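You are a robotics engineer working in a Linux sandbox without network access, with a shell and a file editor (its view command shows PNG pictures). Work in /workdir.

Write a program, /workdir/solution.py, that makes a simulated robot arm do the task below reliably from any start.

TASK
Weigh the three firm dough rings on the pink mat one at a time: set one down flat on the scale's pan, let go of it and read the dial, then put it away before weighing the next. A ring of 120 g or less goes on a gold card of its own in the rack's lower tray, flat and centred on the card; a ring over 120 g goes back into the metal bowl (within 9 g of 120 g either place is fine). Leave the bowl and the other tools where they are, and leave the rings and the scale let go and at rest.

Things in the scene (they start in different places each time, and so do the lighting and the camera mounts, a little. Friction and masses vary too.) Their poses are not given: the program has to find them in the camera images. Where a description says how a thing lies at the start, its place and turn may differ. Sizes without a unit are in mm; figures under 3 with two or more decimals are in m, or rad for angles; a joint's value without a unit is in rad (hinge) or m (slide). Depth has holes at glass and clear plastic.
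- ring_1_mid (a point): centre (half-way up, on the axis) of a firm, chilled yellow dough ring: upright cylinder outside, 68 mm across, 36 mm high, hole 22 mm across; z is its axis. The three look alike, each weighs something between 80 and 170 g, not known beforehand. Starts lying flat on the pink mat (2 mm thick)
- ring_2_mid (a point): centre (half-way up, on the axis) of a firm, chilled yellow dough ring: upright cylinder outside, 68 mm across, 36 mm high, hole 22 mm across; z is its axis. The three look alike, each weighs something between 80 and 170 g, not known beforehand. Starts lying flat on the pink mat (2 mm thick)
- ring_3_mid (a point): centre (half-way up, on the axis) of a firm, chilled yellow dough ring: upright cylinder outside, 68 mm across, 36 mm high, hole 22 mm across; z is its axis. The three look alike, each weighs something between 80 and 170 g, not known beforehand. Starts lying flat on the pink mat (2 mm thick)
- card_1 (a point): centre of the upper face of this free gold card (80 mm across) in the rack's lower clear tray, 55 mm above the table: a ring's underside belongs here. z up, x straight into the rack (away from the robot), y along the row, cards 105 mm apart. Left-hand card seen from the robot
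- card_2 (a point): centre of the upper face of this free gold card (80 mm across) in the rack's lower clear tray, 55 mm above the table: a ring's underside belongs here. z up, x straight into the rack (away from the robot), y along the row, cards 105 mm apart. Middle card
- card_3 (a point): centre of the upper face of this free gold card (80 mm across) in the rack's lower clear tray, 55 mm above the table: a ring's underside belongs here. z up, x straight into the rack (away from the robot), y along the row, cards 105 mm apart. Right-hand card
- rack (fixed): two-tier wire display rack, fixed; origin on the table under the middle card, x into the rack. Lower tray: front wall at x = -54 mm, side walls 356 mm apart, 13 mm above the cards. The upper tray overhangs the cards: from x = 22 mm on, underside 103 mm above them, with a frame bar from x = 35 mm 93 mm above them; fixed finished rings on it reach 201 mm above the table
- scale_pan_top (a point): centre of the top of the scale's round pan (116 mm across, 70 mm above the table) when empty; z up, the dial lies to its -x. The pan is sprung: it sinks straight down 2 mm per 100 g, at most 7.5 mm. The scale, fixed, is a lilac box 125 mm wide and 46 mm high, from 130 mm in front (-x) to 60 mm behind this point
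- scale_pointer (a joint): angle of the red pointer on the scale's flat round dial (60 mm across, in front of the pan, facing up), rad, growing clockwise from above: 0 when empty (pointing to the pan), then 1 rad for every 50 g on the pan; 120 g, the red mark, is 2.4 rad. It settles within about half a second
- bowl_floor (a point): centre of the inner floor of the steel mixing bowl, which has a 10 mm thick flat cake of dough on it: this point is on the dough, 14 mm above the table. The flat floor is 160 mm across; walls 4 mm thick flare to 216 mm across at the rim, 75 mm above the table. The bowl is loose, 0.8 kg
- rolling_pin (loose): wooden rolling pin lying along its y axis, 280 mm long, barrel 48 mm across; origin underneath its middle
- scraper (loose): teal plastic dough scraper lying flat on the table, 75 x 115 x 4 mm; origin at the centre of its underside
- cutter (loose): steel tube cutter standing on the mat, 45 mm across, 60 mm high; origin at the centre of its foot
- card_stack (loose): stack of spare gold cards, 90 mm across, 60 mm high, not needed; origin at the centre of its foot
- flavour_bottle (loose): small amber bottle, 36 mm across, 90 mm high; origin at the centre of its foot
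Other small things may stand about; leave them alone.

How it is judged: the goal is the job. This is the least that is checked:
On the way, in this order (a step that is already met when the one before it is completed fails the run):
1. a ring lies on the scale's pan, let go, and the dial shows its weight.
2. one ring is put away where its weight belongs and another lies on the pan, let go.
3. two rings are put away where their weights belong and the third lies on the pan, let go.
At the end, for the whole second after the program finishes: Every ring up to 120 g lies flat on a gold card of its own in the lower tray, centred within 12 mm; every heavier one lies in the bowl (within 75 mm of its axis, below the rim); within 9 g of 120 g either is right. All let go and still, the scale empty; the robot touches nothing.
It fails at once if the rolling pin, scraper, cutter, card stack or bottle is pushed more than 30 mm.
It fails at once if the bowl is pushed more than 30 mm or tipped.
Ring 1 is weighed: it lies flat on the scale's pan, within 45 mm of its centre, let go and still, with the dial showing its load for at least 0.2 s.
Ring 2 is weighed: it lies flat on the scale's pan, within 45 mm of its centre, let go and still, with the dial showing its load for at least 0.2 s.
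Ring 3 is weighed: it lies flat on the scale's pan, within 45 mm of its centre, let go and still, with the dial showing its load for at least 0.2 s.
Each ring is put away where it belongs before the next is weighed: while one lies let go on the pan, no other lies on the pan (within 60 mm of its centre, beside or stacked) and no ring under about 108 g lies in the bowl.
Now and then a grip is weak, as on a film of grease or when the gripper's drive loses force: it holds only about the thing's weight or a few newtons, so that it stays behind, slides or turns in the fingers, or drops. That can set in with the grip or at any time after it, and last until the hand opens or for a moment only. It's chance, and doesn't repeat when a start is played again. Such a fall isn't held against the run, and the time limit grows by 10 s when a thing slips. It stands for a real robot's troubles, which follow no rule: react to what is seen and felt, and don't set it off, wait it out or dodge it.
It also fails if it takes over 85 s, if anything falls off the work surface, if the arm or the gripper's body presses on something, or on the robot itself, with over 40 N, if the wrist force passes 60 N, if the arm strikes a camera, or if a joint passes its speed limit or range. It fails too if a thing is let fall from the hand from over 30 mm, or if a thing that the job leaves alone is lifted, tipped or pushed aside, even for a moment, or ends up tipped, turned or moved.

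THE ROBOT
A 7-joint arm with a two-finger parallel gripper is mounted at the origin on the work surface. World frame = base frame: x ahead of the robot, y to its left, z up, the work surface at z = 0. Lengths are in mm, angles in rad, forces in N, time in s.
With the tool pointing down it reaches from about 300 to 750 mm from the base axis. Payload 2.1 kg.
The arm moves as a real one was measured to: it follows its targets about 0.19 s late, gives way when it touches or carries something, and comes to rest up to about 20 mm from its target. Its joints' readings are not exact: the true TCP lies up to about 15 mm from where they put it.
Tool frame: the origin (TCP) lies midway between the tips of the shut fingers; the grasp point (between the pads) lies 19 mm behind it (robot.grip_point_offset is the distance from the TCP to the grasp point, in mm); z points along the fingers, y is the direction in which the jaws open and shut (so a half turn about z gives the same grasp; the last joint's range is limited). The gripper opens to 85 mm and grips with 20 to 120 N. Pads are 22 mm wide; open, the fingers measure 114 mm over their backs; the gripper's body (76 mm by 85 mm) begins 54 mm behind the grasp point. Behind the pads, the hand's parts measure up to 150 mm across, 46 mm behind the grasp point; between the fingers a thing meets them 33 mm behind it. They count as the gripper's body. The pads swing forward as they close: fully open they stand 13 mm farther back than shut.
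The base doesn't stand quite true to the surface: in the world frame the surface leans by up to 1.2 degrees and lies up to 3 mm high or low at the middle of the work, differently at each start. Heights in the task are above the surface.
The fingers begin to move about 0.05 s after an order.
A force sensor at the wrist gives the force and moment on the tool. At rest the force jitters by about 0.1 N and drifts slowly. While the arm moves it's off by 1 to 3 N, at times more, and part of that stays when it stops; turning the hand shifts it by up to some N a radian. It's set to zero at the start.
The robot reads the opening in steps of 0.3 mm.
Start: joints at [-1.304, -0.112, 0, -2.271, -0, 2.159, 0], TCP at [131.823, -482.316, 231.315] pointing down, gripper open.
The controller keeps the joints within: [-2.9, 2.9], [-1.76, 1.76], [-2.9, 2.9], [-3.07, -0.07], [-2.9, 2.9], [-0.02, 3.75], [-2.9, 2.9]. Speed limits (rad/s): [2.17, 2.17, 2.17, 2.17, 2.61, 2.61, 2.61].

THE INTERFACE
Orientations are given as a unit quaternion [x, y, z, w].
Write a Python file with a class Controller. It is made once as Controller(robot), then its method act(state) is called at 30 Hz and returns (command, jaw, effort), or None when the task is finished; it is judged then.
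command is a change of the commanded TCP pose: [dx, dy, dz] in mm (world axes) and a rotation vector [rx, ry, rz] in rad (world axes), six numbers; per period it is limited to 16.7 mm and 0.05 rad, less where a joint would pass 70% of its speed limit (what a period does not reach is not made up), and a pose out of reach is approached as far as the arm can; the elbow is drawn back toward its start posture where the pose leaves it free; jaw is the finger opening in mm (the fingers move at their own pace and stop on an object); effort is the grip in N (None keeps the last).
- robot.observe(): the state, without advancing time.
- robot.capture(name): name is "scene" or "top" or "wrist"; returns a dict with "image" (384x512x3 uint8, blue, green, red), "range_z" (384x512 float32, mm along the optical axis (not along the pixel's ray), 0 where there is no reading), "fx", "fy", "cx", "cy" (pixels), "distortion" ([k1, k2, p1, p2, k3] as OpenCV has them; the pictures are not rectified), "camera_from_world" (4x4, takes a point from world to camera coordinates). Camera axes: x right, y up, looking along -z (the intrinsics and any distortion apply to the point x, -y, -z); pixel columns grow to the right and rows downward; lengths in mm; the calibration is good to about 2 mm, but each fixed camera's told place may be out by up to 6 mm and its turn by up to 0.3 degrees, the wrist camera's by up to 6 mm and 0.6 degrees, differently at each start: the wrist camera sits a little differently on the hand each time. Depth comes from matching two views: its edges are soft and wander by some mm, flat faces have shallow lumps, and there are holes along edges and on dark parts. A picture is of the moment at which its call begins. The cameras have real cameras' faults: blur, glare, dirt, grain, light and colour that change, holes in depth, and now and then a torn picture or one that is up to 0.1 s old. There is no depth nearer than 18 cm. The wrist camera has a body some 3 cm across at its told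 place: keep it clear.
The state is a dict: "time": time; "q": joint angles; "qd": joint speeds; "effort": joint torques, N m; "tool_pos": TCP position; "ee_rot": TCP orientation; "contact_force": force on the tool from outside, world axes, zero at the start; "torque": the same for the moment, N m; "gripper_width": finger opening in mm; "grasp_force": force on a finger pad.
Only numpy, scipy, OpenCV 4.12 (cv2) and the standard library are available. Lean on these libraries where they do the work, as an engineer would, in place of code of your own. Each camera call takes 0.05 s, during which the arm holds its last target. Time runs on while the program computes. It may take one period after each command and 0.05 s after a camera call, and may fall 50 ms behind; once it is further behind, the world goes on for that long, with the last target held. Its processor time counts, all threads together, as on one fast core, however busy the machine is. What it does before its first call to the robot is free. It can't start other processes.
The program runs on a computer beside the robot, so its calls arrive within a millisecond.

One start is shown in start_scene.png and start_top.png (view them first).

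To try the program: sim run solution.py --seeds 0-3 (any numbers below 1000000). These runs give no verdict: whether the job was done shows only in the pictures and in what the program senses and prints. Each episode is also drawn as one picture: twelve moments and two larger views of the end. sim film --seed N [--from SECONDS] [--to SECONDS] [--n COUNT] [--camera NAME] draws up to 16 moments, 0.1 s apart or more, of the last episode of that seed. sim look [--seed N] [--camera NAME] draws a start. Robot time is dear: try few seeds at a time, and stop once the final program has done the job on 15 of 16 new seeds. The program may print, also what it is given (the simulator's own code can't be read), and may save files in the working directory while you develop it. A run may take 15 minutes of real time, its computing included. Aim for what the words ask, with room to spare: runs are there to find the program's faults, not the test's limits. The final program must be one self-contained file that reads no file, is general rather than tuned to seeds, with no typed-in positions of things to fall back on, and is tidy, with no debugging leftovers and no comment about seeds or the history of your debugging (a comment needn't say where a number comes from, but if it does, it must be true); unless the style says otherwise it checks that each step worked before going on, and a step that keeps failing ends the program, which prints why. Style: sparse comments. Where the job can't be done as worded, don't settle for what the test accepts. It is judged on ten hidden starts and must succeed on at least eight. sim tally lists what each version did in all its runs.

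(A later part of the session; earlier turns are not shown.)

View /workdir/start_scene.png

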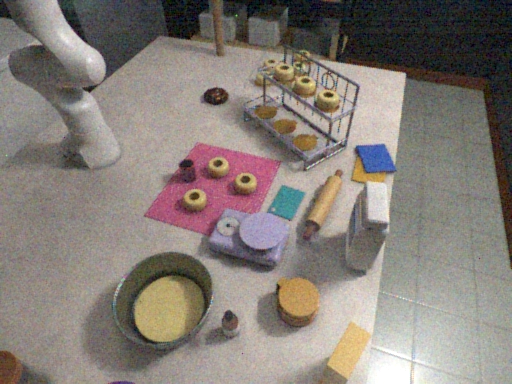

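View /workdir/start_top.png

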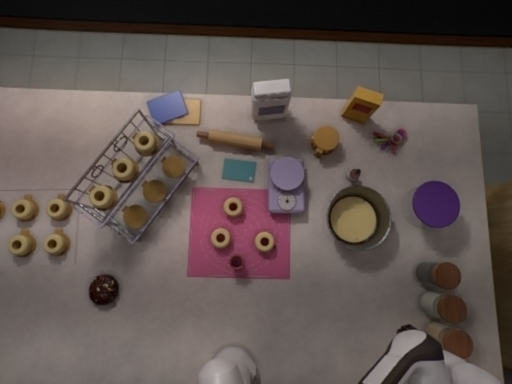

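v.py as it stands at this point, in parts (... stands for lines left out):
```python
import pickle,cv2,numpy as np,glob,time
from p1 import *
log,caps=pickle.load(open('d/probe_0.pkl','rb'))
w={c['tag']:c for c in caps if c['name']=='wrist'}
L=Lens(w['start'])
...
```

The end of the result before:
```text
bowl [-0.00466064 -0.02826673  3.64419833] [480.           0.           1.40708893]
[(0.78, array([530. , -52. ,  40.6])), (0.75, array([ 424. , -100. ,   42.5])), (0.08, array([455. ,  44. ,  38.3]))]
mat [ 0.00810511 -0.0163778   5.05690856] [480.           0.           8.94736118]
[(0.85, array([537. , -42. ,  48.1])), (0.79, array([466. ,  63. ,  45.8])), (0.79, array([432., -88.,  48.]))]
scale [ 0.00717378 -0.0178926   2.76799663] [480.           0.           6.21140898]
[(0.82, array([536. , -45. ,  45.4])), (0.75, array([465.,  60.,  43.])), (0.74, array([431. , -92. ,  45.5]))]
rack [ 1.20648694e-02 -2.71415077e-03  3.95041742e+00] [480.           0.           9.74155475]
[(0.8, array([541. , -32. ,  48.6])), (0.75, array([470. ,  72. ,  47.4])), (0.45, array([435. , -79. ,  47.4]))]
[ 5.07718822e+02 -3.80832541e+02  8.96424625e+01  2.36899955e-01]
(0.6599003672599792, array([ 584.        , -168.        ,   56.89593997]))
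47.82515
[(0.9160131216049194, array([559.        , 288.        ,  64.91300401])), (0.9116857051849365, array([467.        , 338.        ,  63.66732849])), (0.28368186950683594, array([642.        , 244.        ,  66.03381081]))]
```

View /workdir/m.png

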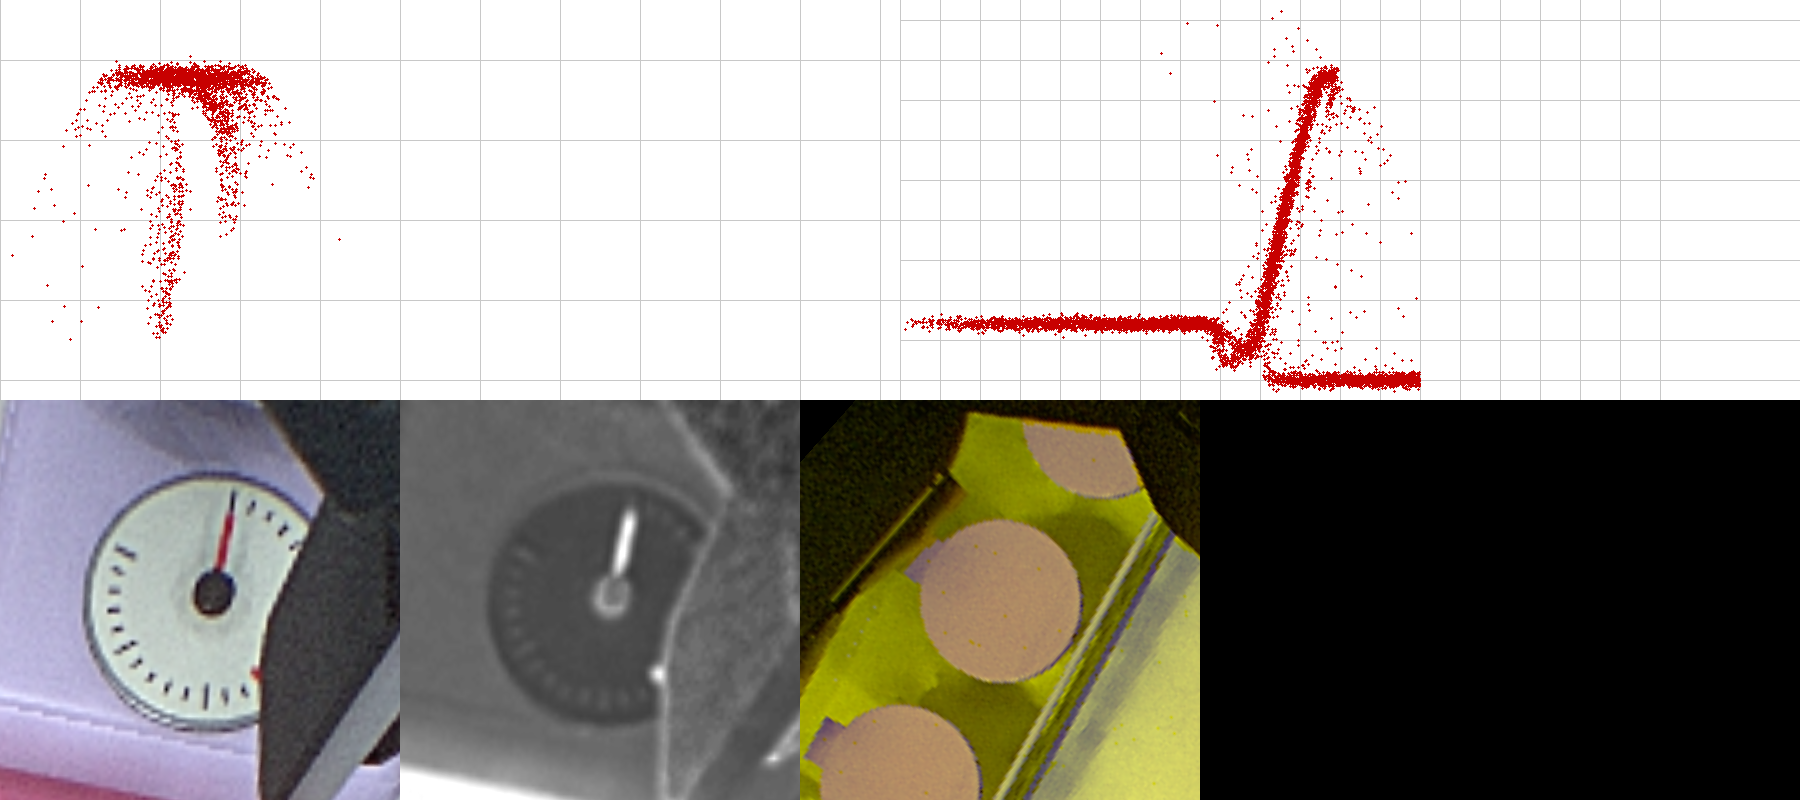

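```bash
cd /workdir; cat > solution.py <<'E'
"""Weigh three dough rings on the scale and sort them onto the rack's cards or into the bowl."""
import itertools
from collections import deque, namedtuple

import cv2
import numpy as np
from scipy.optimize import least_squares
from scipy.spatial.transform import Rotation

cv2.setNumThreads(1)

DT = 1 / 30
UP = np.array([0.0, 0.0, 1.0])

RING_R, RING_HALF, RING_EDGE, HOLE_R = 34.0, 18.0, 6.0, 14.0
MAT_H = 2.0
PAN_R, PAN_H = 58.0, 70.0
DIAL_R, DIAL_H, DIAL_TO_PAN, HUB_R, POINTER_H = 30.0, 48.0, 96.0, 5.5, 52.0
CARD_R, CARD_H, CARD_PITCH = 40.0, 55.0, 105.0
DOUGH_R, DOUGH_H, RIM_H, WALL_R, WALL_FLARE = 78.0, 14.0, 75.0, 89.5, 0.24
GRAMS_PER_RAD, LIMIT_GRAMS = 50.0, 120.0

OPEN, GRIP_FORCE = 85.0, 60.0
OPEN_TIPS = np.array([[-9.5, 42.5, -13.0], [-9.5, -42.5, -13.0]])
SEAT = np.array([0.0, 0.0, -13.0])  # a gripped ring's centre in the tool frame
# The open hand as boxes in the tool frame: x range, |y| range, z of the front face.
HAND = [(-13, 13, 34, 57, -7), (-20, 20, 0, 76, -52), (-43, 43, 0, 43, -72), (-88, 0, 0, 35, -120)]
RACK_TILT = np.radians(30)  # keeps the hand clear of the upper tray
SLOT_R = 45.0
CARRY_H = 115.0
LAG = 0.22
ATTEMPTS = 5

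Ring = namedtuple("Ring", "centre axis")


class Failure(Exception):
    """The job cannot go on."""


class Retry(Exception):
    """A step went wrong with the hand empty; the ring is still about where it was."""


class Dropped(Exception):
    """The ring left the fingers."""


def unit(v):
    return v / np.linalg.norm(v)


def heading(angle):
    return np.array([np.cos(angle), np.sin(angle), 0.0])


def bearing(v):
    return np.arctan2(v[1], v[0])


def wrap(angle, period=2 * np.pi):
    return (angle + period / 2) % period - period / 2


def flat_dist(a, b):
    return np.linalg.norm((np.asarray(a) - b)[..., :2], axis=-1)


def ramp(x, lo, hi):
    return np.clip((x - lo) / (hi - lo), 0, 1).astype(np.float32)


def thin(points, count):
    return points[::max(1, len(points) // count)].astype(float)


def attitude(pose):
    """Tool axes of a pose (x, y, z, yaw, tilt); a positive tilt points the fingers toward the yaw."""
    ahead, c, s = heading(pose[3]), np.cos(pose[4]), np.sin(pose[4])
    return np.column_stack([c * ahead + s * UP, [ahead[1], -ahead[0], 0], s * ahead - c * UP])


def pose_for(point, yaw, tilt, seat=SEAT):
    """The pose that brings a point of the hand to a point in the world."""
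    pose = np.r_[point, yaw, tilt]
    pose[:3] -= attitude(pose) @ seat
    return pose


def backed(pose, distance):
    return pose - np.r_[distance * attitude(pose)[:, 2], 0, 0]


def raised(pose, height):
    return pose + [0, 0, height, 0, 0]


def lean(ring):
    return np.arccos(min(1.0, abs(ring.axis[2])))


# ---------------------------------------------------------------- perception

class Lens:
    def __init__(self, shot):
        self.K = np.array([[shot["fx"], 0, shot["cx"]], [0, shot["fy"], shot["cy"]], [0, 0, 1]])
        self.dist = np.asarray(shot["distortion"], float)
        size = shot["range_z"].shape[::-1]
        grid = np.dstack(np.meshgrid(*map(np.arange, size))).astype(np.float32)
        xy = cv2.undistortPoints(grid.reshape(-1, 1, 2), self.K, self.dist).reshape(grid.shape)
        self.rays = np.dstack([xy, np.ones(grid.shape[:2], np.float32)])
        self.distort = cv2.initUndistortRectifyMap(self.K, self.dist, None, self.K, size, cv2.CV_32FC1)


class View:
    """One picture as world points, heights above the table and colour scores."""

    def __init__(self, shot, lens, shift=0.0):
        self.lens, self.image, self.depth = lens, shot["image"], shot["range_z"]
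        pose = np.linalg.inv(shot["camera_from_world"])
        self.axes, self.eye = pose[:3, :3] * [1, -1, -1], pose[:3, 3] + shift
        self.seen = self.depth > 0
        self.points = cv2.transform(lens.rays * self.depth[..., None], np.c_[self.axes, self.eye])
        self.plane, white = self.fit_table()
        self.height = cv2.transform(self.points, np.array([[*-self.plane[:2], 1, -self.plane[2]]]))
        b, g, r = cv2.split(cv2.blur(self.image, (3, 3)).astype(np.float32) / white.astype(np.float32))
        self.bright = cv2.max(cv2.max(r, g), b) + 0.1
        self.yellow = (cv2.min(r, g) - b) / self.bright
        self.red = (r - g) / self.bright
        self.blue = (b - g) / self.bright

    def fit_table(self):
        """The table's plane z = (x, y, 1) . plane, and its colour, which serves as white."""
        keep = self.seen[::6, ::6]
        points, colour = self.points[::6, ::6][keep].astype(float), self.image[::6, ::6][keep] + 8.0
        pink = colour[:, 2] > 1.4 * colour[:, 1]
        grey = colour.max(1) < 1.4 * colour.min(1)
        z = points[:, 2] - MAT_H * pink
        near = (abs(z) < 35) & (grey | pink)
        if near.sum() < 30:
            raise Retry("the table is not in view")
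        design = np.c_[points[:, :2], np.ones(len(z))]
        plane = np.array([0, 0, np.median(z[near])])
        for tolerance in (15, 8, 4, 3):
            on = near & (abs(z - design @ plane) < tolerance)
            plane = np.linalg.lstsq(np.r_[design[on], 300 * np.eye(3)[:2]], np.r_[z[on], 0, 0], rcond=None)[0]
        white = np.median(colour[on & grey], axis=0) if (on & grey).sum() > 20 else np.full(3, colour.mean())
        return plane, np.maximum(white - 8, 10)

    def at(self, xy, height):
        xy = np.asarray(xy)[..., :2]
        return np.concatenate([xy, (xy @ self.plane[:2] + self.plane[2] + height)[..., None]], axis=-1)

    def pixels(self, points):
        local = (points - self.eye) @ self.axes
        ideal = local[..., :2] / np.maximum(local[..., 2:], 1) * self.lens.K[[0, 1], [0, 1]] + self.lens.K[:2, 2]
        ideal = ideal.reshape(-1, points.shape[-2], 2).astype(np.float32)
        return np.dstack([cv2.remap(m, ideal, None, cv2.INTER_LINEAR, borderValue=-1e4) for m in self.lens.distort])

    def sample(self, layer, points):
        return cv2.remap(np.asarray(layer, np.float32), self.pixels(points), None, cv2.INTER_LINEAR)

    def grid(self, centre, height, span, step):
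        offsets = np.arange(-span, span + step, step)
        return self.at(np.dstack(np.meshgrid(centre[0] + offsets, centre[1] + offsets)), height)

    def level(self, height, tolerance):
        """Score of lying at this height; holes in the depth get the benefit of some doubt."""
        return np.where(self.seen, ramp(abs(self.height - height), 1.5 * tolerance, tolerance), np.float32(0.6))

    def discs(self, layer, height, radius, centre, span, step, count=1, rim=12.0):
        """The best matches (score, centre) of a level disc of known size in a score layer."""
        n = int((radius + rim) / step)
        grid = self.grid(centre, height, span + n * step, step)
        rho = step * np.hypot(*np.mgrid[-n:n + 1, -n:n + 1])
        inside, outside = rho <= radius, (rho > radius) & (rho <= radius + rim)
        kernel = (inside / inside.sum() - outside / outside.sum()).astype(np.float32)
        score = cv2.matchTemplate(self.sample(layer, grid), kernel, cv2.TM_CCORR)
        found = []
        for _ in range(count):
            _, best, _, (u, v) = cv2.minMaxLoc(score)
            found.append((best, grid[v + n, u + n]))
            cv2.circle(score, (u, v), int(1.6 * radius / step), -1, -1)
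        return found

    def dough(self):
        return ramp(self.yellow, 0.06, 0.16) * ramp(self.red, 0.3, 0.2)

    def gold(self):
        return ramp(self.yellow, 0.06, 0.16) * ramp(self.red, 0.04, 0.12)

    def lilac(self):
        return ramp(self.blue, 0.04, 0.11) * ramp(self.red, 0.3, 0.2)

    def pink(self):
        return ramp(self.red, 0.2, 0.3) * ramp(self.blue, -0.02, 0.05) * ramp(self.red - self.blue, 0, 0.1)


def survey(view):
    """Rough places of the mat, pan, dial, bowl and cards; what is not clearly seen is left out."""
    table = dict(centre=(400, 0), span=600, step=4.0)
    found = {"mat": view.discs(view.pink() * view.level(MAT_H, 12), MAT_H, 150, rim=60, **table)[0],
             "pan": view.discs(view.lilac() * view.level(PAN_H, 10), PAN_H, PAN_R, **table)[0]}
    dial = find_dial(view, found["pan"][1], 110, 3.0)
    if abs(flat_dist(dial[1], found["pan"][1]) - DIAL_TO_PAN) < 18:
        found["dial"] = dial
    places = {name: place for name, (score, place) in found.items() if score > 0.25}

    _, dough = view.discs(view.dough() * view.level(DOUGH_H, 8), DOUGH_H, DOUGH_R, rim=40, **table)[0]
    bowl = fit_bowl(view, dough)
    if bowl is not None:
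        places["bowl"] = bowl

    def misfit(row):
        a, b, c = (place for _, place in row)
        return abs(flat_dist(a, c) - 2 * CARD_PITCH) + 2 * flat_dist((a + c) / 2, b) - 30 * min(s for s, _ in row)

    cards = view.discs(view.gold() * view.level(CARD_H, 10), CARD_H, CARD_R, count=7, **table)
    row = min(itertools.permutations(cards, 3), key=misfit)
    if misfit(row) < 8:
        middle = np.mean([place for _, place in row], axis=0)
        inward = bearing(row[0][1] - row[2][1]) + np.pi / 2
        places["rack"] = np.r_[middle, bearing(middle) + wrap(inward - bearing(middle), np.pi)]
    return places


def mount_shift(shot, lens, tcp, axes):
    """Correction of the wrist camera's place (tool frame), from where it sees the open fingertips."""
    pose = axes.T @ (np.linalg.inv(shot["camera_from_world"])[:3] - np.c_[np.zeros((3, 3)), tcp])

    def tips(shift):
        local = (OPEN_TIPS - pose[:, 3] - shift) @ (pose[:, :3] * [1, -1, -1])
        return cv2.projectPoints(local, np.zeros(3), np.zeros(3), lens.K, lens.dist)[0][:, 0]

    down, right = np.gradient(np.log(cv2.GaussianBlur(shot["image"].mean(2, dtype=np.float32), (0, 0), 0.8) + 15))
    top_edge = cv2.blur(np.clip(-down, -0.3, 0.3), (11, 1))
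    side_edge = cv2.blur(np.clip(right, -0.3, 0.3), (1, 17))
    corners = []
    for (u, v), inward in zip(tips(0).round().astype(int), (1, -1)):
        score = np.roll(top_edge, 7 * inward, 1) + np.roll(inward * side_edge, -11, 0)
        du, dv = cv2.minMaxLoc(score[v - 25:v + 26, u - 25:u + 26])[3]
        corners.append((u + du - 25, v + dv - 25))
    fit = least_squares(lambda shift: np.r_[(tips(shift) - corners).ravel(), 0.2 * shift], np.zeros(3))
    return fit.x if fit.cost < 6 else None


def wall_gap(points, bowl):
    """How far points lie inside the bowl's wall."""
    return WALL_R + WALL_FLARE * (points[..., 2] - bowl[2]) - flat_dist(points, bowl)


def fit_bowl(view, guess):
    guess = view.at(guess, DOUGH_H)
    points = view.points[view.seen & (view.height > 25) & (view.height < RIM_H - 6)]
    points = thin(points[abs(wall_gap(points, guess)) < 30], 500)
    if len(points) < 60:
        return None
    xy = guess[:2]
    for scale in (8, 2):
        fit = least_squares(lambda c: wall_gap(points, view.at(c, DOUGH_H)), xy, loss="cauchy", f_scale=scale)
        xy = fit.x
    return view.at(xy, DOUGH_H) if np.mean(abs(fit.fun) < 5) > 0.45 else None


def card_centres(rack):
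    """Left to right; a rack is the middle card's centre and the bearing into the rack."""
    return rack[:3] + np.outer([CARD_PITCH, 0, -CARD_PITCH], heading(rack[3] + np.pi / 2))


def rack_points(rack):
    """The rack's clear parts, which the depth does not show."""
    boxes = [((-58, -54), (-180, 180), (-50, 13)), ((22, 150), (-180, 180), (93, 146)),
             ((-54, 60), (-182, -178), (-50, 13)), ((-54, 60), (178, 182), (-50, 13))]
    local = np.concatenate([np.stack(np.meshgrid(*(np.linspace(a, b, 2 + (b - a) // 14) for a, b in box)), -1)
                            .reshape(-1, 3) for box in boxes])
    return rack[:3] + Rotation.from_rotvec(rack[3] * UP).apply(local)


def fit_rack(view, guess):
    """Fit the row of three cards to the outlines of whatever parts of them are in view."""
    card = (view.gold() > 0.5) & view.seen & (abs(view.height - CARD_H) < 9)
    near = flat_dist(view.points[card], guess) < CARD_PITCH + CARD_R + 25
    if near.sum() < 400:
        return None
    height = np.median(view.height[card][near])
    grid = view.grid(guess, height, 180, 1.0)
    mask = cv2.morphologyEx((view.sample(card, grid) > 0.5).astype(np.uint8), cv2.MORPH_CLOSE, np.ones((3, 3)))
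    outlines = np.concatenate(cv2.findContours(mask, cv2.RETR_EXTERNAL, cv2.CHAIN_APPROX_NONE)[0])[:, 0]
    edge = thin(grid[outlines[:, 1], outlines[:, 0]], 400)

    def misfit(p):
        centres = card_centres(np.r_[p[:2], 0, guess[3] + p[2] / CARD_PITCH])
        return np.r_[flat_dist(edge[:, None], centres).min(1) - CARD_R - p[3], 3 * p[3]]

    covered = cv2.filter2D(mask.astype(np.float32), -1, cv2.getStructuringElement(cv2.MORPH_ELLIPSE, (81, 81)) / 1.0)
    shifts = (card_centres(guess) - guess[:3])[:, :2].round().astype(int)
    du, dv = cv2.minMaxLoc(sum(covered[150 + v:211 + v, 150 + u:211 + u] for u, v in shifts))[3]
    p = np.r_[guess[:2] + [du - 30, dv - 30], 0, 0]
    for scale in (2.5, 0.8):
        fit = least_squares(misfit, p, loss="cauchy", f_scale=scale, xtol=1e-5)
        p = fit.x
    if np.mean(abs(fit.fun) < 1.5) < 0.3:
        return None
    return np.r_[view.at(p[:2], height), guess[3] + p[2] / CARD_PITCH]


def find_dial(view, guess, span, step):
    return view.discs((1 - view.lilac()) * view.level(DIAL_H, 10), DIAL_H, DIAL_R, guess, span, step, rim=9)[0]


def read_pointer(view, guess):
    """The dial's centre and the bearing of its pointer."""
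    score, dial = find_dial(view, guess, 35, 1.5)
    shade = -np.log(view.bright)
    darkness, hub = view.discs(shade, POINTER_H, HUB_R, dial, 7, 0.33, rim=4)[0]
    angles = np.radians(np.arange(360))
    spokes = hub + np.arange(8.0, 19.0)[:, None, None] * np.c_[np.cos(angles), np.sin(angles), 0 * angles]
    redness = np.median(view.sample(view.red, spokes), axis=0)
    redness -= np.median(redness)
    peak = angles[redness.argmax()]
    offsets = wrap(angles - peak)
    close = abs(offsets) < 0.3
    if score < 0.25 or darkness < 0.15 or redness.max() < max(0.05, 2 * redness[~close].max()):
        return None
    return hub, peak + np.average(offsets[close], weights=np.maximum(redness[close] - redness.max() / 2, 0))


def ring_distance(points, ring):
    """Signed distance from a ring's surface."""
    offset = points - ring.centre
    along = offset @ ring.axis
    radial = np.sqrt(np.maximum((offset ** 2).sum(-1) - along ** 2, 0))
    a = abs(radial - (RING_R + HOLE_R) / 2) - (RING_R - HOLE_R) / 2 + RING_EDGE
    b = abs(along) - RING_HALF + RING_EDGE
    return np.hypot(np.maximum(a, 0), np.maximum(b, 0)) + np.minimum(np.maximum(a, b), 0) - RING_EDGE


def fit_ring(points, normal):
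    """Fit a ring to surface points: first lying flat, then in any attitude."""
    points = thin(points, 500)
    top = np.percentile(points[:, 2], 90)
    middle = np.median(points[points[:, 2] > top - 6], axis=0)

    def fit(centre, axis, free):
        across = np.linalg.svd(axis[None])[2][1:] * free / RING_R

        def ring(p):
            return Ring(centre + p[:3], unit(axis + p[3:] @ across))

        result = least_squares(lambda p: np.r_[ring_distance(points, ring(p)), 0.1 * p[3:]], np.zeros(5),
                               loss="cauchy", f_scale=1.5, ftol=1e-3, max_nfev=25)
        return np.mean(abs(result.fun) < 2), ring(result.x)

    share, ring = fit(np.r_[middle[:2], top - RING_HALF - 1], normal, False)
    starts = [(ring.centre, normal)]
    if share < 0.75:
        starts += [(points.mean(0) - 10 * UP, unit(heading(a) + up * UP))
                   for up, count in ((0, 2), (1, 4)) for a in np.pi / 2 * np.arange(count)]
    free_share, free_ring = max((fit(*start, True) for start in starts), key=lambda result: result[0])
    if lean(free_ring) > 0.08 and free_share > share:
        share, ring = free_share, free_ring
    return ring if share > 0.55 else None


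def held_outline(view, ring):
    """Points on the outline of a ring that is too near for depth, as unit rays."""
    return None


def clearance(points, pose):
    """Least distance between obstacle points and the room the open hand sweeps on its way to a pose."""
    x, y, z = ((points - pose[:3]) @ attitude(pose)).T
    gaps = [np.linalg.norm(np.maximum([np.maximum(x0 - x, x - x1), np.maximum(y0 - abs(y), abs(y) - y1), z - front], 0),
                           axis=0) for x0, x1, y0, y1, front in HAND]
    return np.partition(np.r_[np.min(gaps, axis=0), [99.0] * 3], 2)[2]


# -------------------------------------------------------------------- motion

class Arm:
    """Follows a reference pose; a slowly learnt trim takes out the arm's sag and friction."""

    def __init__(self, state):
        self.sense(state)
        self.sent_pos, self.sent_rot = self.pos, Rotation.from_matrix(self.axes)
        self.ref = np.r_[self.pos, bearing(self.axes[:, 0]), 0]
        self.trim = np.zeros(6)
        self.trail = deque([(self.time, self.ref)], maxlen=20)
        self.jaw, self.holding = OPEN, False

    def sense(self, state):
        self.time, self.width = state["time"], state["gripper_width"]
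        self.pos, self.force = np.array(state["tool_pos"]), np.array(state["contact_force"])
        self.axes = Rotation.from_quat(state["ee_rot"]).as_matrix()
        self.joint_speed = np.abs(state["qd"]).max()

    def past(self, age):
        times, poses = zip(*self.trail)
        return np.array([np.interp(self.time - age, times, column) for column in np.transpose(poses)])

    def learn_trim(self):
        due = self.past(LAG)
        rate = (self.past(0) - self.past(2 * LAG)) / (2 * LAG)
        speed = np.linalg.norm(rate[:3])
        error = due[:3] - self.pos
        error -= rate[:3] * (error @ rate[:3]) / (speed ** 2 + 40.0 ** 2)
        turn = Rotation.from_matrix(attitude(due) @ self.axes.T).as_rotvec()
        calm = 1 / (1 + (speed / 200) ** 2 + (np.linalg.norm(rate[3:]) / 0.2) ** 2)
        limit = np.repeat([35.0, 0.08], 3)
        self.trim = np.clip(self.trim + calm * DT * np.r_[2.2 * error, 1.5 * turn], -limit, limit)

    def step(self, ref=None, learn=True):
        if learn:
            self.learn_trim()
        self.trail.append((self.time, self.ref if ref is None else ref))
        self.ref = self.trail[-1][1]
        move = self.ref[:3] + self.trim[:3] - self.sent_pos
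        rot = Rotation.from_rotvec(self.trim[3:]) * Rotation.from_matrix(attitude(self.ref))
        turn = (rot * self.sent_rot.inv()).as_rotvec()
        move *= 16.5 / max(16.5, np.linalg.norm(move))
        turn *= 0.049 / max(0.049, np.linalg.norm(turn))
        self.sent_pos, self.sent_rot = self.sent_pos + move, Rotation.from_rotvec(turn) * self.sent_rot
        yield np.r_[move, turn], self.jaw, GRIP_FORCE
        if self.holding and self.width < 25:
            self.holding = False
            raise Dropped

    def wait(self, seconds, learn=True):
        for _ in range(round(seconds / DT)):
            yield from self.step(learn=learn)

    def move(self, *poses, speed=400.0, force_limit=20.0):
        """Pass through poses, rounding the corners; stops and backs away on an unexpected touch."""
        start, rest = self.ref, self.force
        legs = np.diff([start, *poses], axis=0)
        length, turn = np.linalg.norm(legs[:, :3], axis=1), np.linalg.norm(legs[:, 3:], axis=1)
        spans = np.max([1.57 * length / speed, np.sqrt(length / 280), 1.57 * turn / 1.3, np.sqrt(turn) + DT], axis=0)
        begins = np.r_[0, np.cumsum(spans[:-1] - 0.35 * np.minimum(spans[:-1], spans[1:]))]
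        for t in np.arange(DT, (begins + spans).max() + DT, DT):
            yield from self.step(start + (1 - np.cos(np.pi * np.clip((t - begins) / spans, 0, 1))) / 2 @ legs)
            yield from self.guard(rest, force_limit)

    def guard(self, rest, force_limit):
        if np.linalg.norm(self.force - rest) > force_limit:
            retreat = self.past(2.5 * LAG)
            for _ in range(12):
                yield from self.step(retreat, learn=False)
            raise Retry("the hand touched something")

    def settle(self, tolerance=np.inf, timeout=1.2, force_limit=20.0):
        """Wait until the arm is still and near its reference."""
        rest, recent = self.force, deque(maxlen=4)
        for _ in range(round(timeout / DT)):
            recent.append(self.pos)
            still = len(recent) == 4 and np.linalg.norm(recent[-1] - recent[0]) < 1.3
            if still and np.linalg.norm(self.pos - self.ref[:3]) < tolerance:
                return
            yield from self.step()
            yield from self.guard(rest, force_limit)

    def touch_down(self, pose, overshoot):
        """Creep toward a pose and a little past it; true if something bore the hand up."""
        way = unit(pose[:3] - self.ref[:3])
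        forces = deque([self.force[2]] * 2, maxlen=2)
        rest = self.force[2]
        while (pose[:3] - self.pos) @ way > -overshoot and (pose[:3] - self.ref[:3]) @ way > -overshoot - 20:
            yield from self.step(self.ref + np.r_[28 * DT * way, 0, 0], learn=False)
            forces.append(self.force[2])
            if min(forces) - rest > 3.0:
                break
        yield from self.step(self.ref - np.r_[28 * LAG * way, 0, 0], learn=False)
        return min(forces) - rest > 3.0

    def set_jaw(self, jaw):
        self.jaw, self.holding = jaw, False
        widths = deque(maxlen=3)
        for tick in range(45):
            yield from self.step(learn=False)
            widths.append(self.width)
            if abs(self.width - jaw) < 2 or (tick > 7 and np.ptp(widths) < 0.4):
                return


# ---------------------------------------------------------------------- task

class Controller:
    def __init__(self, robot):
        self.robot = robot
        self.arm = self.script = None
        self.lenses, self.backdrop, self.places = {}, {}, {}
        self.shift = np.zeros(3)
        self.rings, self.on_card, self.in_bowl = [], {}, set()
        self.clutter = np.empty((0, 3))
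        self.seat = SEAT
        self.zero = None

    def act(self, state):
        if self.arm is None:
            self.arm, self.script = Arm(state), self.job()
        self.arm.sense(state)
        try:
            return next(self.script, None)
        except (Failure, Retry) as reason:
            self.say(f"giving up: {reason}")
            return None

    def say(self, text):
        print(f"{self.arm.time:5.1f} s  {text}")

    def job(self):
        yield from self.get_bearings()
        waiting = set(range(len(self.rings)))
        while waiting:
            i = min(waiting, key=lambda k: flat_dist(self.rings[k].centre, self.places["pan"]))
            waiting.remove(i)
            grams = yield from self.transfer(i, self.put_on_pan, self.weigh)
            self.say(f"ring {i + 1} weighs {grams:.0f} g")
            if grams <= LIMIT_GRAMS:
                yield from self.transfer(i, self.put_on_card, self.check_card, RACK_TILT)
            else:
                yield from self.transfer(i, self.put_in_bowl, self.check_bowl)
        self.say("all three rings are weighed and put away")

    def transfer(self, i, put, check, tilt=None):
        """Bring a ring to a place until a look confirms it there; returns that look's result."""
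        lost = False
        for _ in range(ATTEMPTS):
            try:
                if lost:
                    yield from self.search(i)
                    lost = False
                    result = yield from check(i)
                    if result:
                        return result
                grip_tilt = yield from self.pick(i, tilt)
                if tilt is not None and abs(grip_tilt - tilt) > 0.1:
                    yield from self.put_on_pan(i, grip_tilt)
                    continue
                yield from put(i, grip_tilt)
                result = yield from check(i)
                if result:
                    return result
                self.say(f"ring {i + 1} does not lie as it should")
            except Dropped:
                self.say(f"ring {i + 1} slipped out of the fingers")
                lost = True
                yield from self.arm.set_jaw(OPEN)
            except Retry as reason:
                if self.arm.holding:
                    raise
                self.say(f"ring {i + 1}: {reason}")
                lost = True
        raise Failure(f"ring {i + 1} could not be moved to its place in {ATTEMPTS} attempts")

    # Looking

    def capture(self, name):
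        shot = self.robot.capture(name)
        if name not in self.lenses:
            self.lenses[name] = Lens(shot)
        return shot

    def view(self, name="wrist"):
        shot = self.capture(name)
        return View(shot, self.lenses[name], self.arm.axes @ self.shift if name == "wrist" else 0.0)

    def look(self, measure, what):
        """Measure something with the wrist camera, shifting the hand a little after a bad picture."""
        home = self.arm.ref
        for nudge in (0, 0, 18, -18):
            if nudge:
                yield from self.arm.move(backed(home, 15) + np.r_[nudge * attitude(home)[:, 1], 0, 0])
            yield from self.arm.settle()
            view = self.view()
            result = measure(view)
            if result is not None:
                return view, result
        raise Retry(f"cannot make out {what}")

    def get_bearings(self):
        arm, shifts = self.arm, []
        for name in ("top", "scene") * 3:
            if len(self.places) < 5 or name not in self.backdrop:
                self.backdrop[name] = self.view(name)
            if len(self.places) < 5:
                self.places = survey(self.backdrop[name]) | self.places
        missing = {"mat", "pan", "dial", "bowl", "rack"} - set(self.places)
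        if missing:
            raise Failure(f"cannot find: {', '.join(sorted(missing))}")
        for _ in range(3):
            shot = self.capture("wrist")
            arm.sense(self.robot.observe())
            shifts.append(mount_shift(shot, self.lenses["wrist"], arm.pos, arm.axes))
        shifts = [shift for shift in shifts if shift is not None]
        if shifts:
            self.shift = np.median(shifts, axis=0)
        else:
            self.say("the fingertips are not clearly seen; trusting the wrist camera's told place")

        mat = self.places["mat"]
        yield from arm.move(np.r_[mat + [10, 0, 220], bearing(mat), 0])
        view, self.rings = yield from self.look(self.rings_on_mat, "three rings on the mat")
        self.clutter = self.obstacles(view, self.rings)

    def rings_on_mat(self, view):
        top = MAT_H + 2 * RING_HALF
        found = view.discs(view.dough() * view.level(top, 5), top, RING_R, self.places["mat"], 170, 3.0, 3)
        if min(score for score, _ in found) < 0.3:
            return None
        return [Ring(place - RING_HALF * UP, UP) for _, place in found]

    def loose_dough(self, view, i, margin=4.0):
        """Mask of dough-coloured things that are neither the bowl, the cards nor another ring."""
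        mask = view.seen & (view.dough() > 0.5) & (view.height > 8) & (view.height < 150)
        points, heights = view.points[mask], view.height[mask]
        gap = wall_gap(points, self.places["bowl"])
        keep = (gap < -4 - margin) | ((gap > 2 + margin) & (heights > DOUGH_H + 6))
        on_cards = flat_dist(points[:, None], card_centres(self.places["rack"])).min(1) < CARD_R + 25
        keep &= ~on_cards | (heights > CARD_H + 7)
        for k, ring in enumerate(self.rings):
            if k != i:
                keep &= ring_distance(points, ring) > margin
        mask[mask] = keep
        return mask

    def locate(self, view, i):
        points = view.points[self.loose_dough(view, i)]
        centre = self.rings[i].centre
        for reach in (65, 50):
            near = points[np.linalg.norm(points - centre, axis=1) < reach]
            if len(near) < 300:
                return None
            centre = near.mean(0) - 10 * UP
        return fit_ring(near, unit(np.r_[-view.plane[:2], 1]))

    def look_at_ring(self, i):
        view, self.rings[i] = yield from self.look(lambda view: self.locate(view, i), "the ring")
        return view

    @staticmethod
    def obstacles(view, rings):
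        solid = cv2.erode((view.seen & (view.height > 7)).astype(np.uint8), np.ones((3, 3)))[::3, ::3] > 0
        points = view.points[::3, ::3][solid]
        for ring in rings:
            points = points[ring_distance(points, ring) > 9]
        return points

    def search(self, i):
        """Find a ring that is not where it was meant to be, as new dough in the fixed cameras."""
        arm = self.arm
        clear = backed(arm.ref, 60)
        yield from arm.move(clear)
        for _ in range(2):
            yield from arm.settle()
            sightings = [self.new_dough(name, i) for name in self.backdrop]
            area, place = max(sightings, key=lambda sighting: sighting[0])
            if area > 900:
                self.rings[i] = Ring(place, UP)
                yield from self.travel(self.inspection_pose(place))
                view = yield from self.look_at_ring(i)
                self.clutter = np.r_[self.clutter, self.obstacles(view, self.rings)]
                return
            aside = bearing(arm.ref) - np.sign(arm.ref[1]) * 0.6
            yield from self.travel(np.r_[330 * heading(aside) + 280 * UP, aside, 0])
        raise Failure(f"cannot find ring {i + 1} again")

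    def new_dough(self, name, i):
        """Area and place of the largest patch of dough that was not there at the start."""
        view, before = self.view(name), self.backdrop[name]
        fixed = (before.yellow > 0.06) & ~(before.seen & (flat_dist(before.points, self.places["mat"]) < 190))
        fixed = cv2.dilate(fixed.astype(np.uint8), np.ones((5, 5))) > 0
        nearer = view.depth < cv2.erode(np.where(before.seen, before.depth, np.float32(1e5)), np.ones((3, 3))) - 15
        mask = self.loose_dough(view, i, margin=14.0) & (~fixed | (nearer & before.seen))
        count, labels = cv2.connectedComponents(cv2.dilate(mask.astype(np.uint8), np.ones((3, 3))))
        if count < 2:
            return 0.0, None
        areas = np.bincount(labels[mask], (view.depth[mask] / view.lens.K[0, 0]) ** 2)
        return areas.max(), view.points[mask & (labels == areas.argmax())].mean(0) - 12 * UP

    # Moving rings

    def by_rack(self, point):
        rack = self.places["rack"]
        x, y = (point[:3] - rack[:3]) @ np.c_[heading(rack[3]), heading(rack[3] + np.pi / 2)]
        return x > -75 and abs(y) < 240

    def inspection_pose(self, point):
        if self.by_rack(point):
            return backed(pose_for(point, self.places["rack"][3], RACK_TILT), 130)
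        return backed(pose_for(point, bearing(point), 0), 140)

    def travel(self, goal):
        """Go to a pose, rising above everything on the table first."""
        here = self.arm.ref
        safe = self.places["mat"][2] + CARRY_H - 10
        if here[2] < safe - 15 and flat_dist(here[:3], goal[:3]) > 40:
            yield from self.arm.move(backed(here, (safe - here[2]) / np.cos(here[4])), goal)
        else:
            yield from self.arm.move(goal)

    def plan_grasp(self, i, tilt, seen):
        """The grasp pose with the most room, and the hand's tilt at which it holds the ring flat."""
        ring = self.rings[i]
        turns = np.linspace(0, 2 * np.pi, 24, endpoint=False)
        circle = RING_R * np.c_[np.cos(turns), np.sin(turns), 0 * turns]
        others = [other.centre + circle + z * UP for k, other in enumerate(self.rings) if k != i for z in (0, 16)]
        points = np.concatenate([self.clutter, seen, rack_points(self.places["rack"]), *others])
        points = points[(flat_dist(points, ring.centre) < 150) & (points[:, 2] > ring.centre[2] - 11)]
        points = points[ring_distance(points, ring) > 7]
        points = points[np.unique((points // 5).astype(int) @ [1, 1000, 1000000], return_index=True)[1]]

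        natural = self.places["rack"][3] if self.by_rack(ring.centre) else bearing(ring.centre)
        axis = ring.axis * np.copysign(1, ring.axis[2])
        if lean(ring) < 0.15:
            tilts = {0.0, RACK_TILT}
            options = [(natural + turn, t, t) for turn in np.radians(np.arange(-90, 91, 10)) for t in tilts]
        else:
            yaw = natural + wrap(bearing(axis) - natural, np.pi)
            slope = np.arctan2(-axis @ heading(yaw), axis[2])
            options = [(yaw, t, wrap(t - slope, np.pi)) for t in np.radians(np.arange(-50, 51, 5))]
            options = [option for option in options if -0.1 < option[2] < 0.9]
            options = options or [(yaw, -0.87, wrap(-0.87 - slope, np.pi))]

        def merit(option):
            yaw, hand_tilt, grip_tilt = option
            room = clearance(points, pose_for(ring.centre, yaw, hand_tilt))
            unfit = 0.2 * abs(grip_tilt) if tilt is None else abs(grip_tilt - tilt) > 0.1
            return min(room, 22) - 30 * (room < 4) - 3 * abs(yaw - natural) - 14 * unfit - 2 * abs(hand_tilt)

        yaw, hand_tilt, grip_tilt = max(options, key=merit)
        pose = pose_for(ring.centre, yaw, hand_tilt)
        return pose, grip_tilt, clearance(points, pose)

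    def pick(self, i, tilt):
        """Grip a ring and lift it; returns the hand's tilt at which it is flat."""
        arm = self.arm
        pose, grip_tilt, room = self.plan_grasp(i, tilt, self.clutter[:0])
        hover = backed(pose, 100)
        if np.linalg.norm(hover[:3] - arm.ref[:3]) > 70 or abs(hover[3] - arm.ref[3]) > 0.5:
            yield from self.travel(hover)
        view = yield from self.look_at_ring(i)
        pose, grip_tilt, room = self.plan_grasp(i, tilt, self.obstacles(view, self.rings))
        if room < 1:
            raise Failure(f"no room for the fingers around ring {i + 1}")
        if abs(pose[3] - arm.ref[3]) > 0.5:
            yield from self.travel(backed(pose, 100))
            yield from self.look_at_ring(i)
            pose = pose_for(self.rings[i].centre, *pose[3:])
        yield from arm.move(backed(pose, 42))
        yield from arm.settle(2.5)
        yield from arm.move(pose, speed=120, force_limit=9)
        yield from arm.settle(2.0, timeout=0.7, force_limit=7)
        yield from arm.set_jaw(0)
        if abs(arm.width - 2 * RING_R) > 5:
            yield from arm.set_jaw(OPEN)
            raise Retry("the fingers did not close on it squarely")
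        arm.holding = True
        self.seat = arm.axes.T @ (self.rings[i].centre - arm.pos) * [1, 0, 1]
        self.view()
        return grip_tilt

    def lift(self, distance):
        return backed(self.arm.ref, distance) if self.by_rack(self.arm.ref) else raised(self.arm.ref, distance)

    def carry(self, goal):
        arm = self.arm
        rise = self.places["mat"][2] + CARRY_H - arm.ref[2]
        yield from arm.move(self.lift(max(rise, 45)), goal)

    def set_down(self, i, spot, yaw, tilt, overshoot, retreat):
        """Lower the held ring onto a spot, let go and back away to look."""
        arm = self.arm
        pose = pose_for(spot + RING_HALF * UP, yaw, tilt, self.seat)
        yield from arm.move(backed(pose, 22) if self.by_rack(spot) else raised(pose, 20), raised(pose, 8), speed=250)
        yield from arm.settle(2.5, timeout=0.8)
        felt = yield from arm.touch_down(pose, overshoot)
        self.rings[i] = Ring(arm.pos + arm.axes @ self.seat, UP)
        yield from arm.set_jaw(OPEN)
        yield from arm.move(backed(arm.ref, 50), retreat)

    def scale_pose(self):
        """From here the wrist camera sees both the dial and a ring on the pan."""
        pan, dial = self.places["pan"], self.places["dial"]
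        yaw = bearing(pan - dial)
        return pose_for(pan - 25 * heading(yaw) + 105 * UP, yaw, 0)

    def put_on_pan(self, i, tilt):
        pan, dial = self.places["pan"], self.places["dial"]
        yaw = bearing(pan - dial)
        yield from self.carry(backed(pose_for(pan + RING_HALF * UP, yaw, tilt), 55 + 110 * abs(tilt)))

        def empty_scale(view):
            reading = read_pointer(view, dial)
            return reading if reading and abs(wrap(reading[1] - yaw)) < 0.3 else None

        view, (dial, self.zero) = yield from self.look(empty_scale, "an empty scale's dial")
        pan = view.at(dial + DIAL_TO_PAN * heading(self.zero), PAN_H)
        self.places.update(pan=pan, dial=dial)
        yield from self.set_down(i, pan, yaw, tilt, 3.0, self.scale_pose())

    def weigh(self, i):
        """The weight of a ring lying well on the pan, from two readings that agree."""
        pan, dial = self.places["pan"], self.places["dial"]
        if flat_dist(self.rings[i].centre, pan) > 45:
            return None
        if np.linalg.norm(self.arm.ref - self.scale_pose()) > 1:
            yield from self.travel(self.scale_pose())
        view = yield from self.look_at_ring(i)
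        ring = self.rings[i]
        if flat_dist(ring.centre, pan) > 30 or lean(ring) > 0.1 or abs(ring.centre[2] - pan[2] - RING_HALF) > 10:
            return None
        zero = bearing(pan - dial)
        last = read_pointer(view, dial)
        for _ in range(6):
            yield from self.arm.wait(0.1)
            _, reading = yield from self.look(lambda view: read_pointer(view, dial), "the dial")
            grams = GRAMS_PER_RAD * ((zero - reading[1]) % (2 * np.pi))
            if last and abs(wrap(reading[1] - last[1])) < 0.05 and 60 < grams < 190:
                return grams
            last = reading
        raise Retry("the dial gives no steady reading")

    def free_card(self):
        return max(set(range(3)) - set(self.on_card.values()))

    def card_pose(self, card):
        rack = self.places["rack"]
        return backed(pose_for(card_centres(rack)[card] + RING_HALF * UP, rack[3], RACK_TILT), 125)

    def look_at_rack(self):
        _, self.places["rack"] = yield from self.look(lambda view: fit_rack(view, self.places["rack"]), "the cards")

    def put_on_card(self, i, tilt):
        card = self.free_card()
        yield from self.carry(self.card_pose(card))
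        yield from self.look_at_rack()
        rack = self.places["rack"]
        yield from self.set_down(i, card_centres(rack)[card], rack[3], tilt, 6.0, self.card_pose(card))

    def check_card(self, i):
        card = self.free_card()
        if flat_dist(self.rings[i].centre, card_centres(self.places["rack"])[card]) > 30:
            return False
        view = yield from self.look_at_ring(i)
        rack = fit_rack(view, self.places["rack"])
        spot = card_centres(self.places["rack"] if rack is None else rack)[card]
        offset = self.rings[i].centre - RING_HALF * UP - spot
        if np.hypot(*offset[:2]) > 7.5 or abs(offset[2]) > 6 or lean(self.rings[i]) > 0.1:
            return False
        self.on_card[i] = card
        self.say(f"ring {i + 1} lies on card {card + 1}, {np.hypot(*offset[:2]):.1f} mm off its centre")
        return True

    def bowl_slot(self):
        """Bearing of a place by the bowl's wall, next to the rings already there but clear of them."""
        bowl = self.places["bowl"]

        def merit(angle):
            gaps = [flat_dist(bowl + SLOT_R * heading(angle), self.rings[k].centre) - 2 * RING_R for k in self.in_bowl]
            gap = min(gaps, default=10)
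            return min(gap - 10, 0.3 * (10 - gap)) - 0.3 * abs(wrap(angle - bearing(bowl)))

        return max(bearing(bowl) + np.radians(np.arange(-180, 180, 5)), key=merit)

    def put_in_bowl(self, i, tilt):
        bowl, angle = self.places["bowl"], self.bowl_slot()
        yaw = bearing(bowl) + wrap(angle - bearing(bowl), np.pi)
        hover = raised(pose_for(bowl + SLOT_R * heading(angle) + RING_HALF * UP, yaw, tilt), CARRY_H - DOUGH_H)
        yield from self.carry(hover)
        _, bowl = yield from self.look(lambda view: fit_bowl(view, self.places["bowl"]), "the bowl")
        self.places["bowl"] = bowl
        yield from self.set_down(i, bowl + SLOT_R * heading(angle), yaw, tilt, 6.0, hover)

    def check_bowl(self, i):
        bowl = self.places["bowl"]
        if flat_dist(self.rings[i].centre, bowl) > WALL_R:
            return False
        yield from self.look_at_ring(i)
        centre = self.rings[i].centre
        if flat_dist(centre, bowl) > 66 or centre[2] - bowl[2] > 40:
            return False
        self.in_bowl.add(i)
        self.say(f"ring {i + 1} lies in the bowl, {flat_dist(centre, bowl):.0f} mm off its axis")
        return True
E
cat > tail.py <<'E'


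import pickle as _pk, os as _os, traceback as _tb, time as _tm
np.set_printoptions(precision=1, suppress=True, linewidth=200)
_Base = Controller
class Controller(_Base):
    def __init__(s, robot):
        super().__init__(robot); s._log=[]; s._caps=[]; s._ev=[]; s._name=None
    def capture(s, name):
        c=super().capture(name)
        if s._name is None: s._name='r/%d_%d.pkl'%(_tm.time(),_os.getpid()); print(s._name)
        s._caps.append(dict(c,name=name,st=s.robot.observe(),holding=s.arm.holding,shift=s.shift,rings=list(s.rings),places=dict(s.places),seat=s.seat,ref=s.arm.ref,who=[f.name for f in _tb.extract_stack(limit=7)][:-1]))
        return c
    def plan_grasp(s,*a):
        r=super().plan_grasp(*a); s._ev.append((s.arm.time,'plan',r)); return r
    def say(s,t):
        s._ev.append((s.arm.time,'say',t)); super().say(t)
    def _save(s):
        _pk.dump(dict(log=s._log,caps=[dict(c,rings=[tuple(r) for r in c['rings']],seat=np.array(c['seat'])) for c in s._caps],ev=s._ev),open(s._name,'wb'))
    def act(s, st):
        try: out=super().act(st)
        except BaseException:
            _tb.print_exc(); print(_tb.format_exc()); out=None
        s._log.append((st,s.arm.ref,s.arm.trim,s.arm.jaw))
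        if out is None or (st['time']>83 and len(s._log)%45==0): s._save()
        return out
E
mkdir -p r
cat > v.py <<'E'
import pickle,cv2,numpy as np,glob,time
from solution import *
np.set_printoptions(precision=2,suppress=True,linewidth=200)
S=[pickle.load(open(f,'rb')) for f in sorted(glob.glob('d/start*'))]
for s in S:
  r={n:survey(View(s[n],Lens(s[n]))) for n in ('top','scene')}
  print(len(r['top']),len(r['scene']),{k:(r['top'][k]-r['scene'][k]).round(2)[[0,1,-1]].round(2) for k in r['top'] if k in r['scene']})
log,caps=pickle.load(open('d/probe_0.pkl','rb'))
w={c['tag']:c for c in caps if c['name']=='wrist'}
L=Lens(w['start']); P=survey(View(caps[0],Lens(caps[0]))); print(P)
V={k:View(c,L,Rotation.from_quat(c['st']['ee_rot']).apply([-2,-4.6,0])) for k,c in w.items()}
print(fit_rack(V['rack'],P['rack']),fit_bowl(V['bowl'],P['bowl']),read_pointer(V['bowl'],P['dial']),read_pointer(V['scale'],P['dial']))
C=Controller(None); C.places=P; v=V['scale']; C.rings=C.rings_on_mat(v); print(C.rings)
ims=[]
for i in range(3):
    t=time.process_time(); r=C.locate(v,i); print(r,time.process_time()-t)
    m=v.seen&(flat_dist(v.points,r.centre)<50)&(v.yellow>.11); p=v.points[m]-r.centre; h=p@r.axis; rr=np.sqrt((p**2).sum(1)-h*h)
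    im=np.full((500,500,3),255,np.uint8)
    for x in range(0,500,50): im[x]=200; im[:,x]=200
    for a,b in zip(rr,h): cv2.circle(im,(int(a*10),int(250-b*10)),1,(0,0,200),-1)
    ims.append(im); print(np.mean(abs(ring_distance(v.points[m],r))<2))
cv2.imwrite('m.png',np.hstack(ims))
E
python3 v.py
```

View /workdir/m.png

```text
5 5 {'mat': array([-16.  ,  80.  ,  -3.46]), 'pan': array([-8.  ,  8.  , -4.78]), 'dial': array([-5.  ,  8.  , -4.61]), 'bowl': array([-5.75,  3.92, -5.06]), 'rack': array([-5.33,  6.67, -0.01])}
5 5 {'mat': array([ 48.  , 192.  ,  -4.34]), 'pan': array([ 0.  ,  8.  , -6.04]), 'dial': array([ 0.  ,  5.  , -6.12]), 'bowl': array([-0.97,  3.75, -5.03]), 'rack': array([ 1.33,  6.67, -0.  ])}
5 5 {'mat': array([20.  , -4.  , -1.75]), 'pan': array([ 4.,  0., -1.]), 'dial': array([ 7.  ,  0.  , -1.24]), 'bowl': array([ 6.91, -2.91, -0.97]), 'rack': array([ 6.67, -1.33,  0.  ])}
5 5 {'mat': array([ -8.  , -24.  ,   5.97]), 'pan': array([ 0. , -4. ,  6.1]), 'dial': array([ 3.  , -4.  ,  6.33]), 'bowl': array([-0.14, -2.8 ,  7.38]), 'rack': array([0., 0., 0.])}
5 5 {'mat': array([ 52.  , 112.  , -12.12]), 'pan': array([  0.  ,   4.  , -10.64]), 'dial': array([  3.  ,   4.  , -10.84]), 'bowl': array([  0.06,   3.19, -11.83]), 'rack': array([2.67, 5.33, 0.  ])}
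5 5 {'mat': array([ 28.  , 128.  ,   1.46]), 'pan': array([ 0.  ,  4.  , -0.26]), 'dial': array([ 3.  ,  7.  , -0.32]), 'bowl': array([-1.83,  3.78, -1.03]), 'rack': array([ 1.33,  1.33, -0.01])}
5 5 {'mat': array([12. ,  4. , -2.8]), 'pan': array([ 0.  ,  4.  , -2.18]), 'dial': array([ 3.  ,  1.  , -2.39]), 'bowl': array([ 1.14,  0.49, -1.14]), 'rack': array([0., 0., 0.])}
5 5 {'mat': array([-12. ,  -8. ,  -5.8]), 'pan': array([ 0.  ,  4.  , -3.81]), 'dial': array([ 3.  ,  1.  , -4.38]), 'bowl': array([-1.22, -2.17, -4.94]), 'rack': array([-2.67,  2.67,  0.04])}
5 5 {'mat': array([-12.  , -16.  ,   9.16]), 'pan': array([-8.  ,  0.  ,  7.42]), 'dial': array([-8. ,  0. ,  7.9]), 'bowl': array([-8.25, -0.04,  7.62]), 'rack': array([-8.  , -1.33,  0.02])}
5 5 {'mat': array([12.  , -4.  , -7.49]), 'pan': array([ 8.  ,  4.  , -7.21]), 'dial': array([ 8.  ,  7.  , -7.18]), 'bowl': array([ 6.67,  2.26, -6.08]), 'rack': array([9.33, 4.  , 0.  ])}
5 5 {'mat': array([-36. , -72. ,  -4.4]), 'pan': array([-8.  ,  0.  , -5.54]), 'dial': array([-8.  ,  3.  , -5.01]), 'bowl': array([-7.59, -0.88, -4.82]), 'rack': array([-6.67,  0.  ,  0.01])}
5 5 {'mat': array([-16.  ,  -8.  ,  -0.34]), 'pan': array([-8.  ,  4.  , -0.66]), 'dial': array([ 1.  ,  4.  , -0.59]), 'bowl': array([-3.2 ,  4.81, -0.94]), 'rack': array([-1.33,  8.  , -0.01])}
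5 5 {'mat': array([-8.  ,  8.  ,  6.12]), 'pan': array([-4.  ,  8.  ,  5.88]), 'dial': array([-1.  ,  5.  ,  6.14]), 'bowl': array([-1.74,  6.58,  5.02]), 'rack': array([-4.,  8., -0.])}
5 5 {'mat': array([  0.  , -20.  ,   9.55]), 'pan': array([ 8. , 12. ,  9.6]), 'dial': array([5.  , 6.  , 9.46]), 'bowl': array([8.52, 6.46, 7.8 ]), 'rack': array([ 8.,  4., -0.])}
{'mat': array([444.  ,  96.  ,  -2.65]), 'pan': array([ 660.  , -180.  ,   60.76]), 'dial': array([ 571.  , -158.  ,   40.34]), 'bowl': array([ 499.3 , -364.54,    6.87]), 'rack': array([544.  , 296.  ,  49.32,   1.06])}
Traceback (most recent call last):
  File "/workdir/v.py", line 12, in <module>
    print(fit_rack(V['rack'],P['rack']),fit_bowl(V['bowl'],P['bowl']),read_pointer(V['bowl'],P['dial']),read_pointer(V['scale'],P['dial']))
          ~~~~~~~~^^^^^^^^^^^^^^^^^^^^^
  File "/workdir/solution.py", line 282, in fit_rack
    near = flat_dist(view.points[card], guess) < CARD_PITCH + CARD_R + 25
           ~~~~~~~~~^^^^^^^^^^^^^^^^^^^^^^^^^^
  File "/workdir/solution.py", line 66, in flat_dist
    return np.linalg.norm((np.asarray(a) - b)[..., :2], axis=-1)
                           ~~~~~~~~~~~~~~^~~
ValueError: operands could not be broadcast together with shapes (5976,3) (4,)
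```

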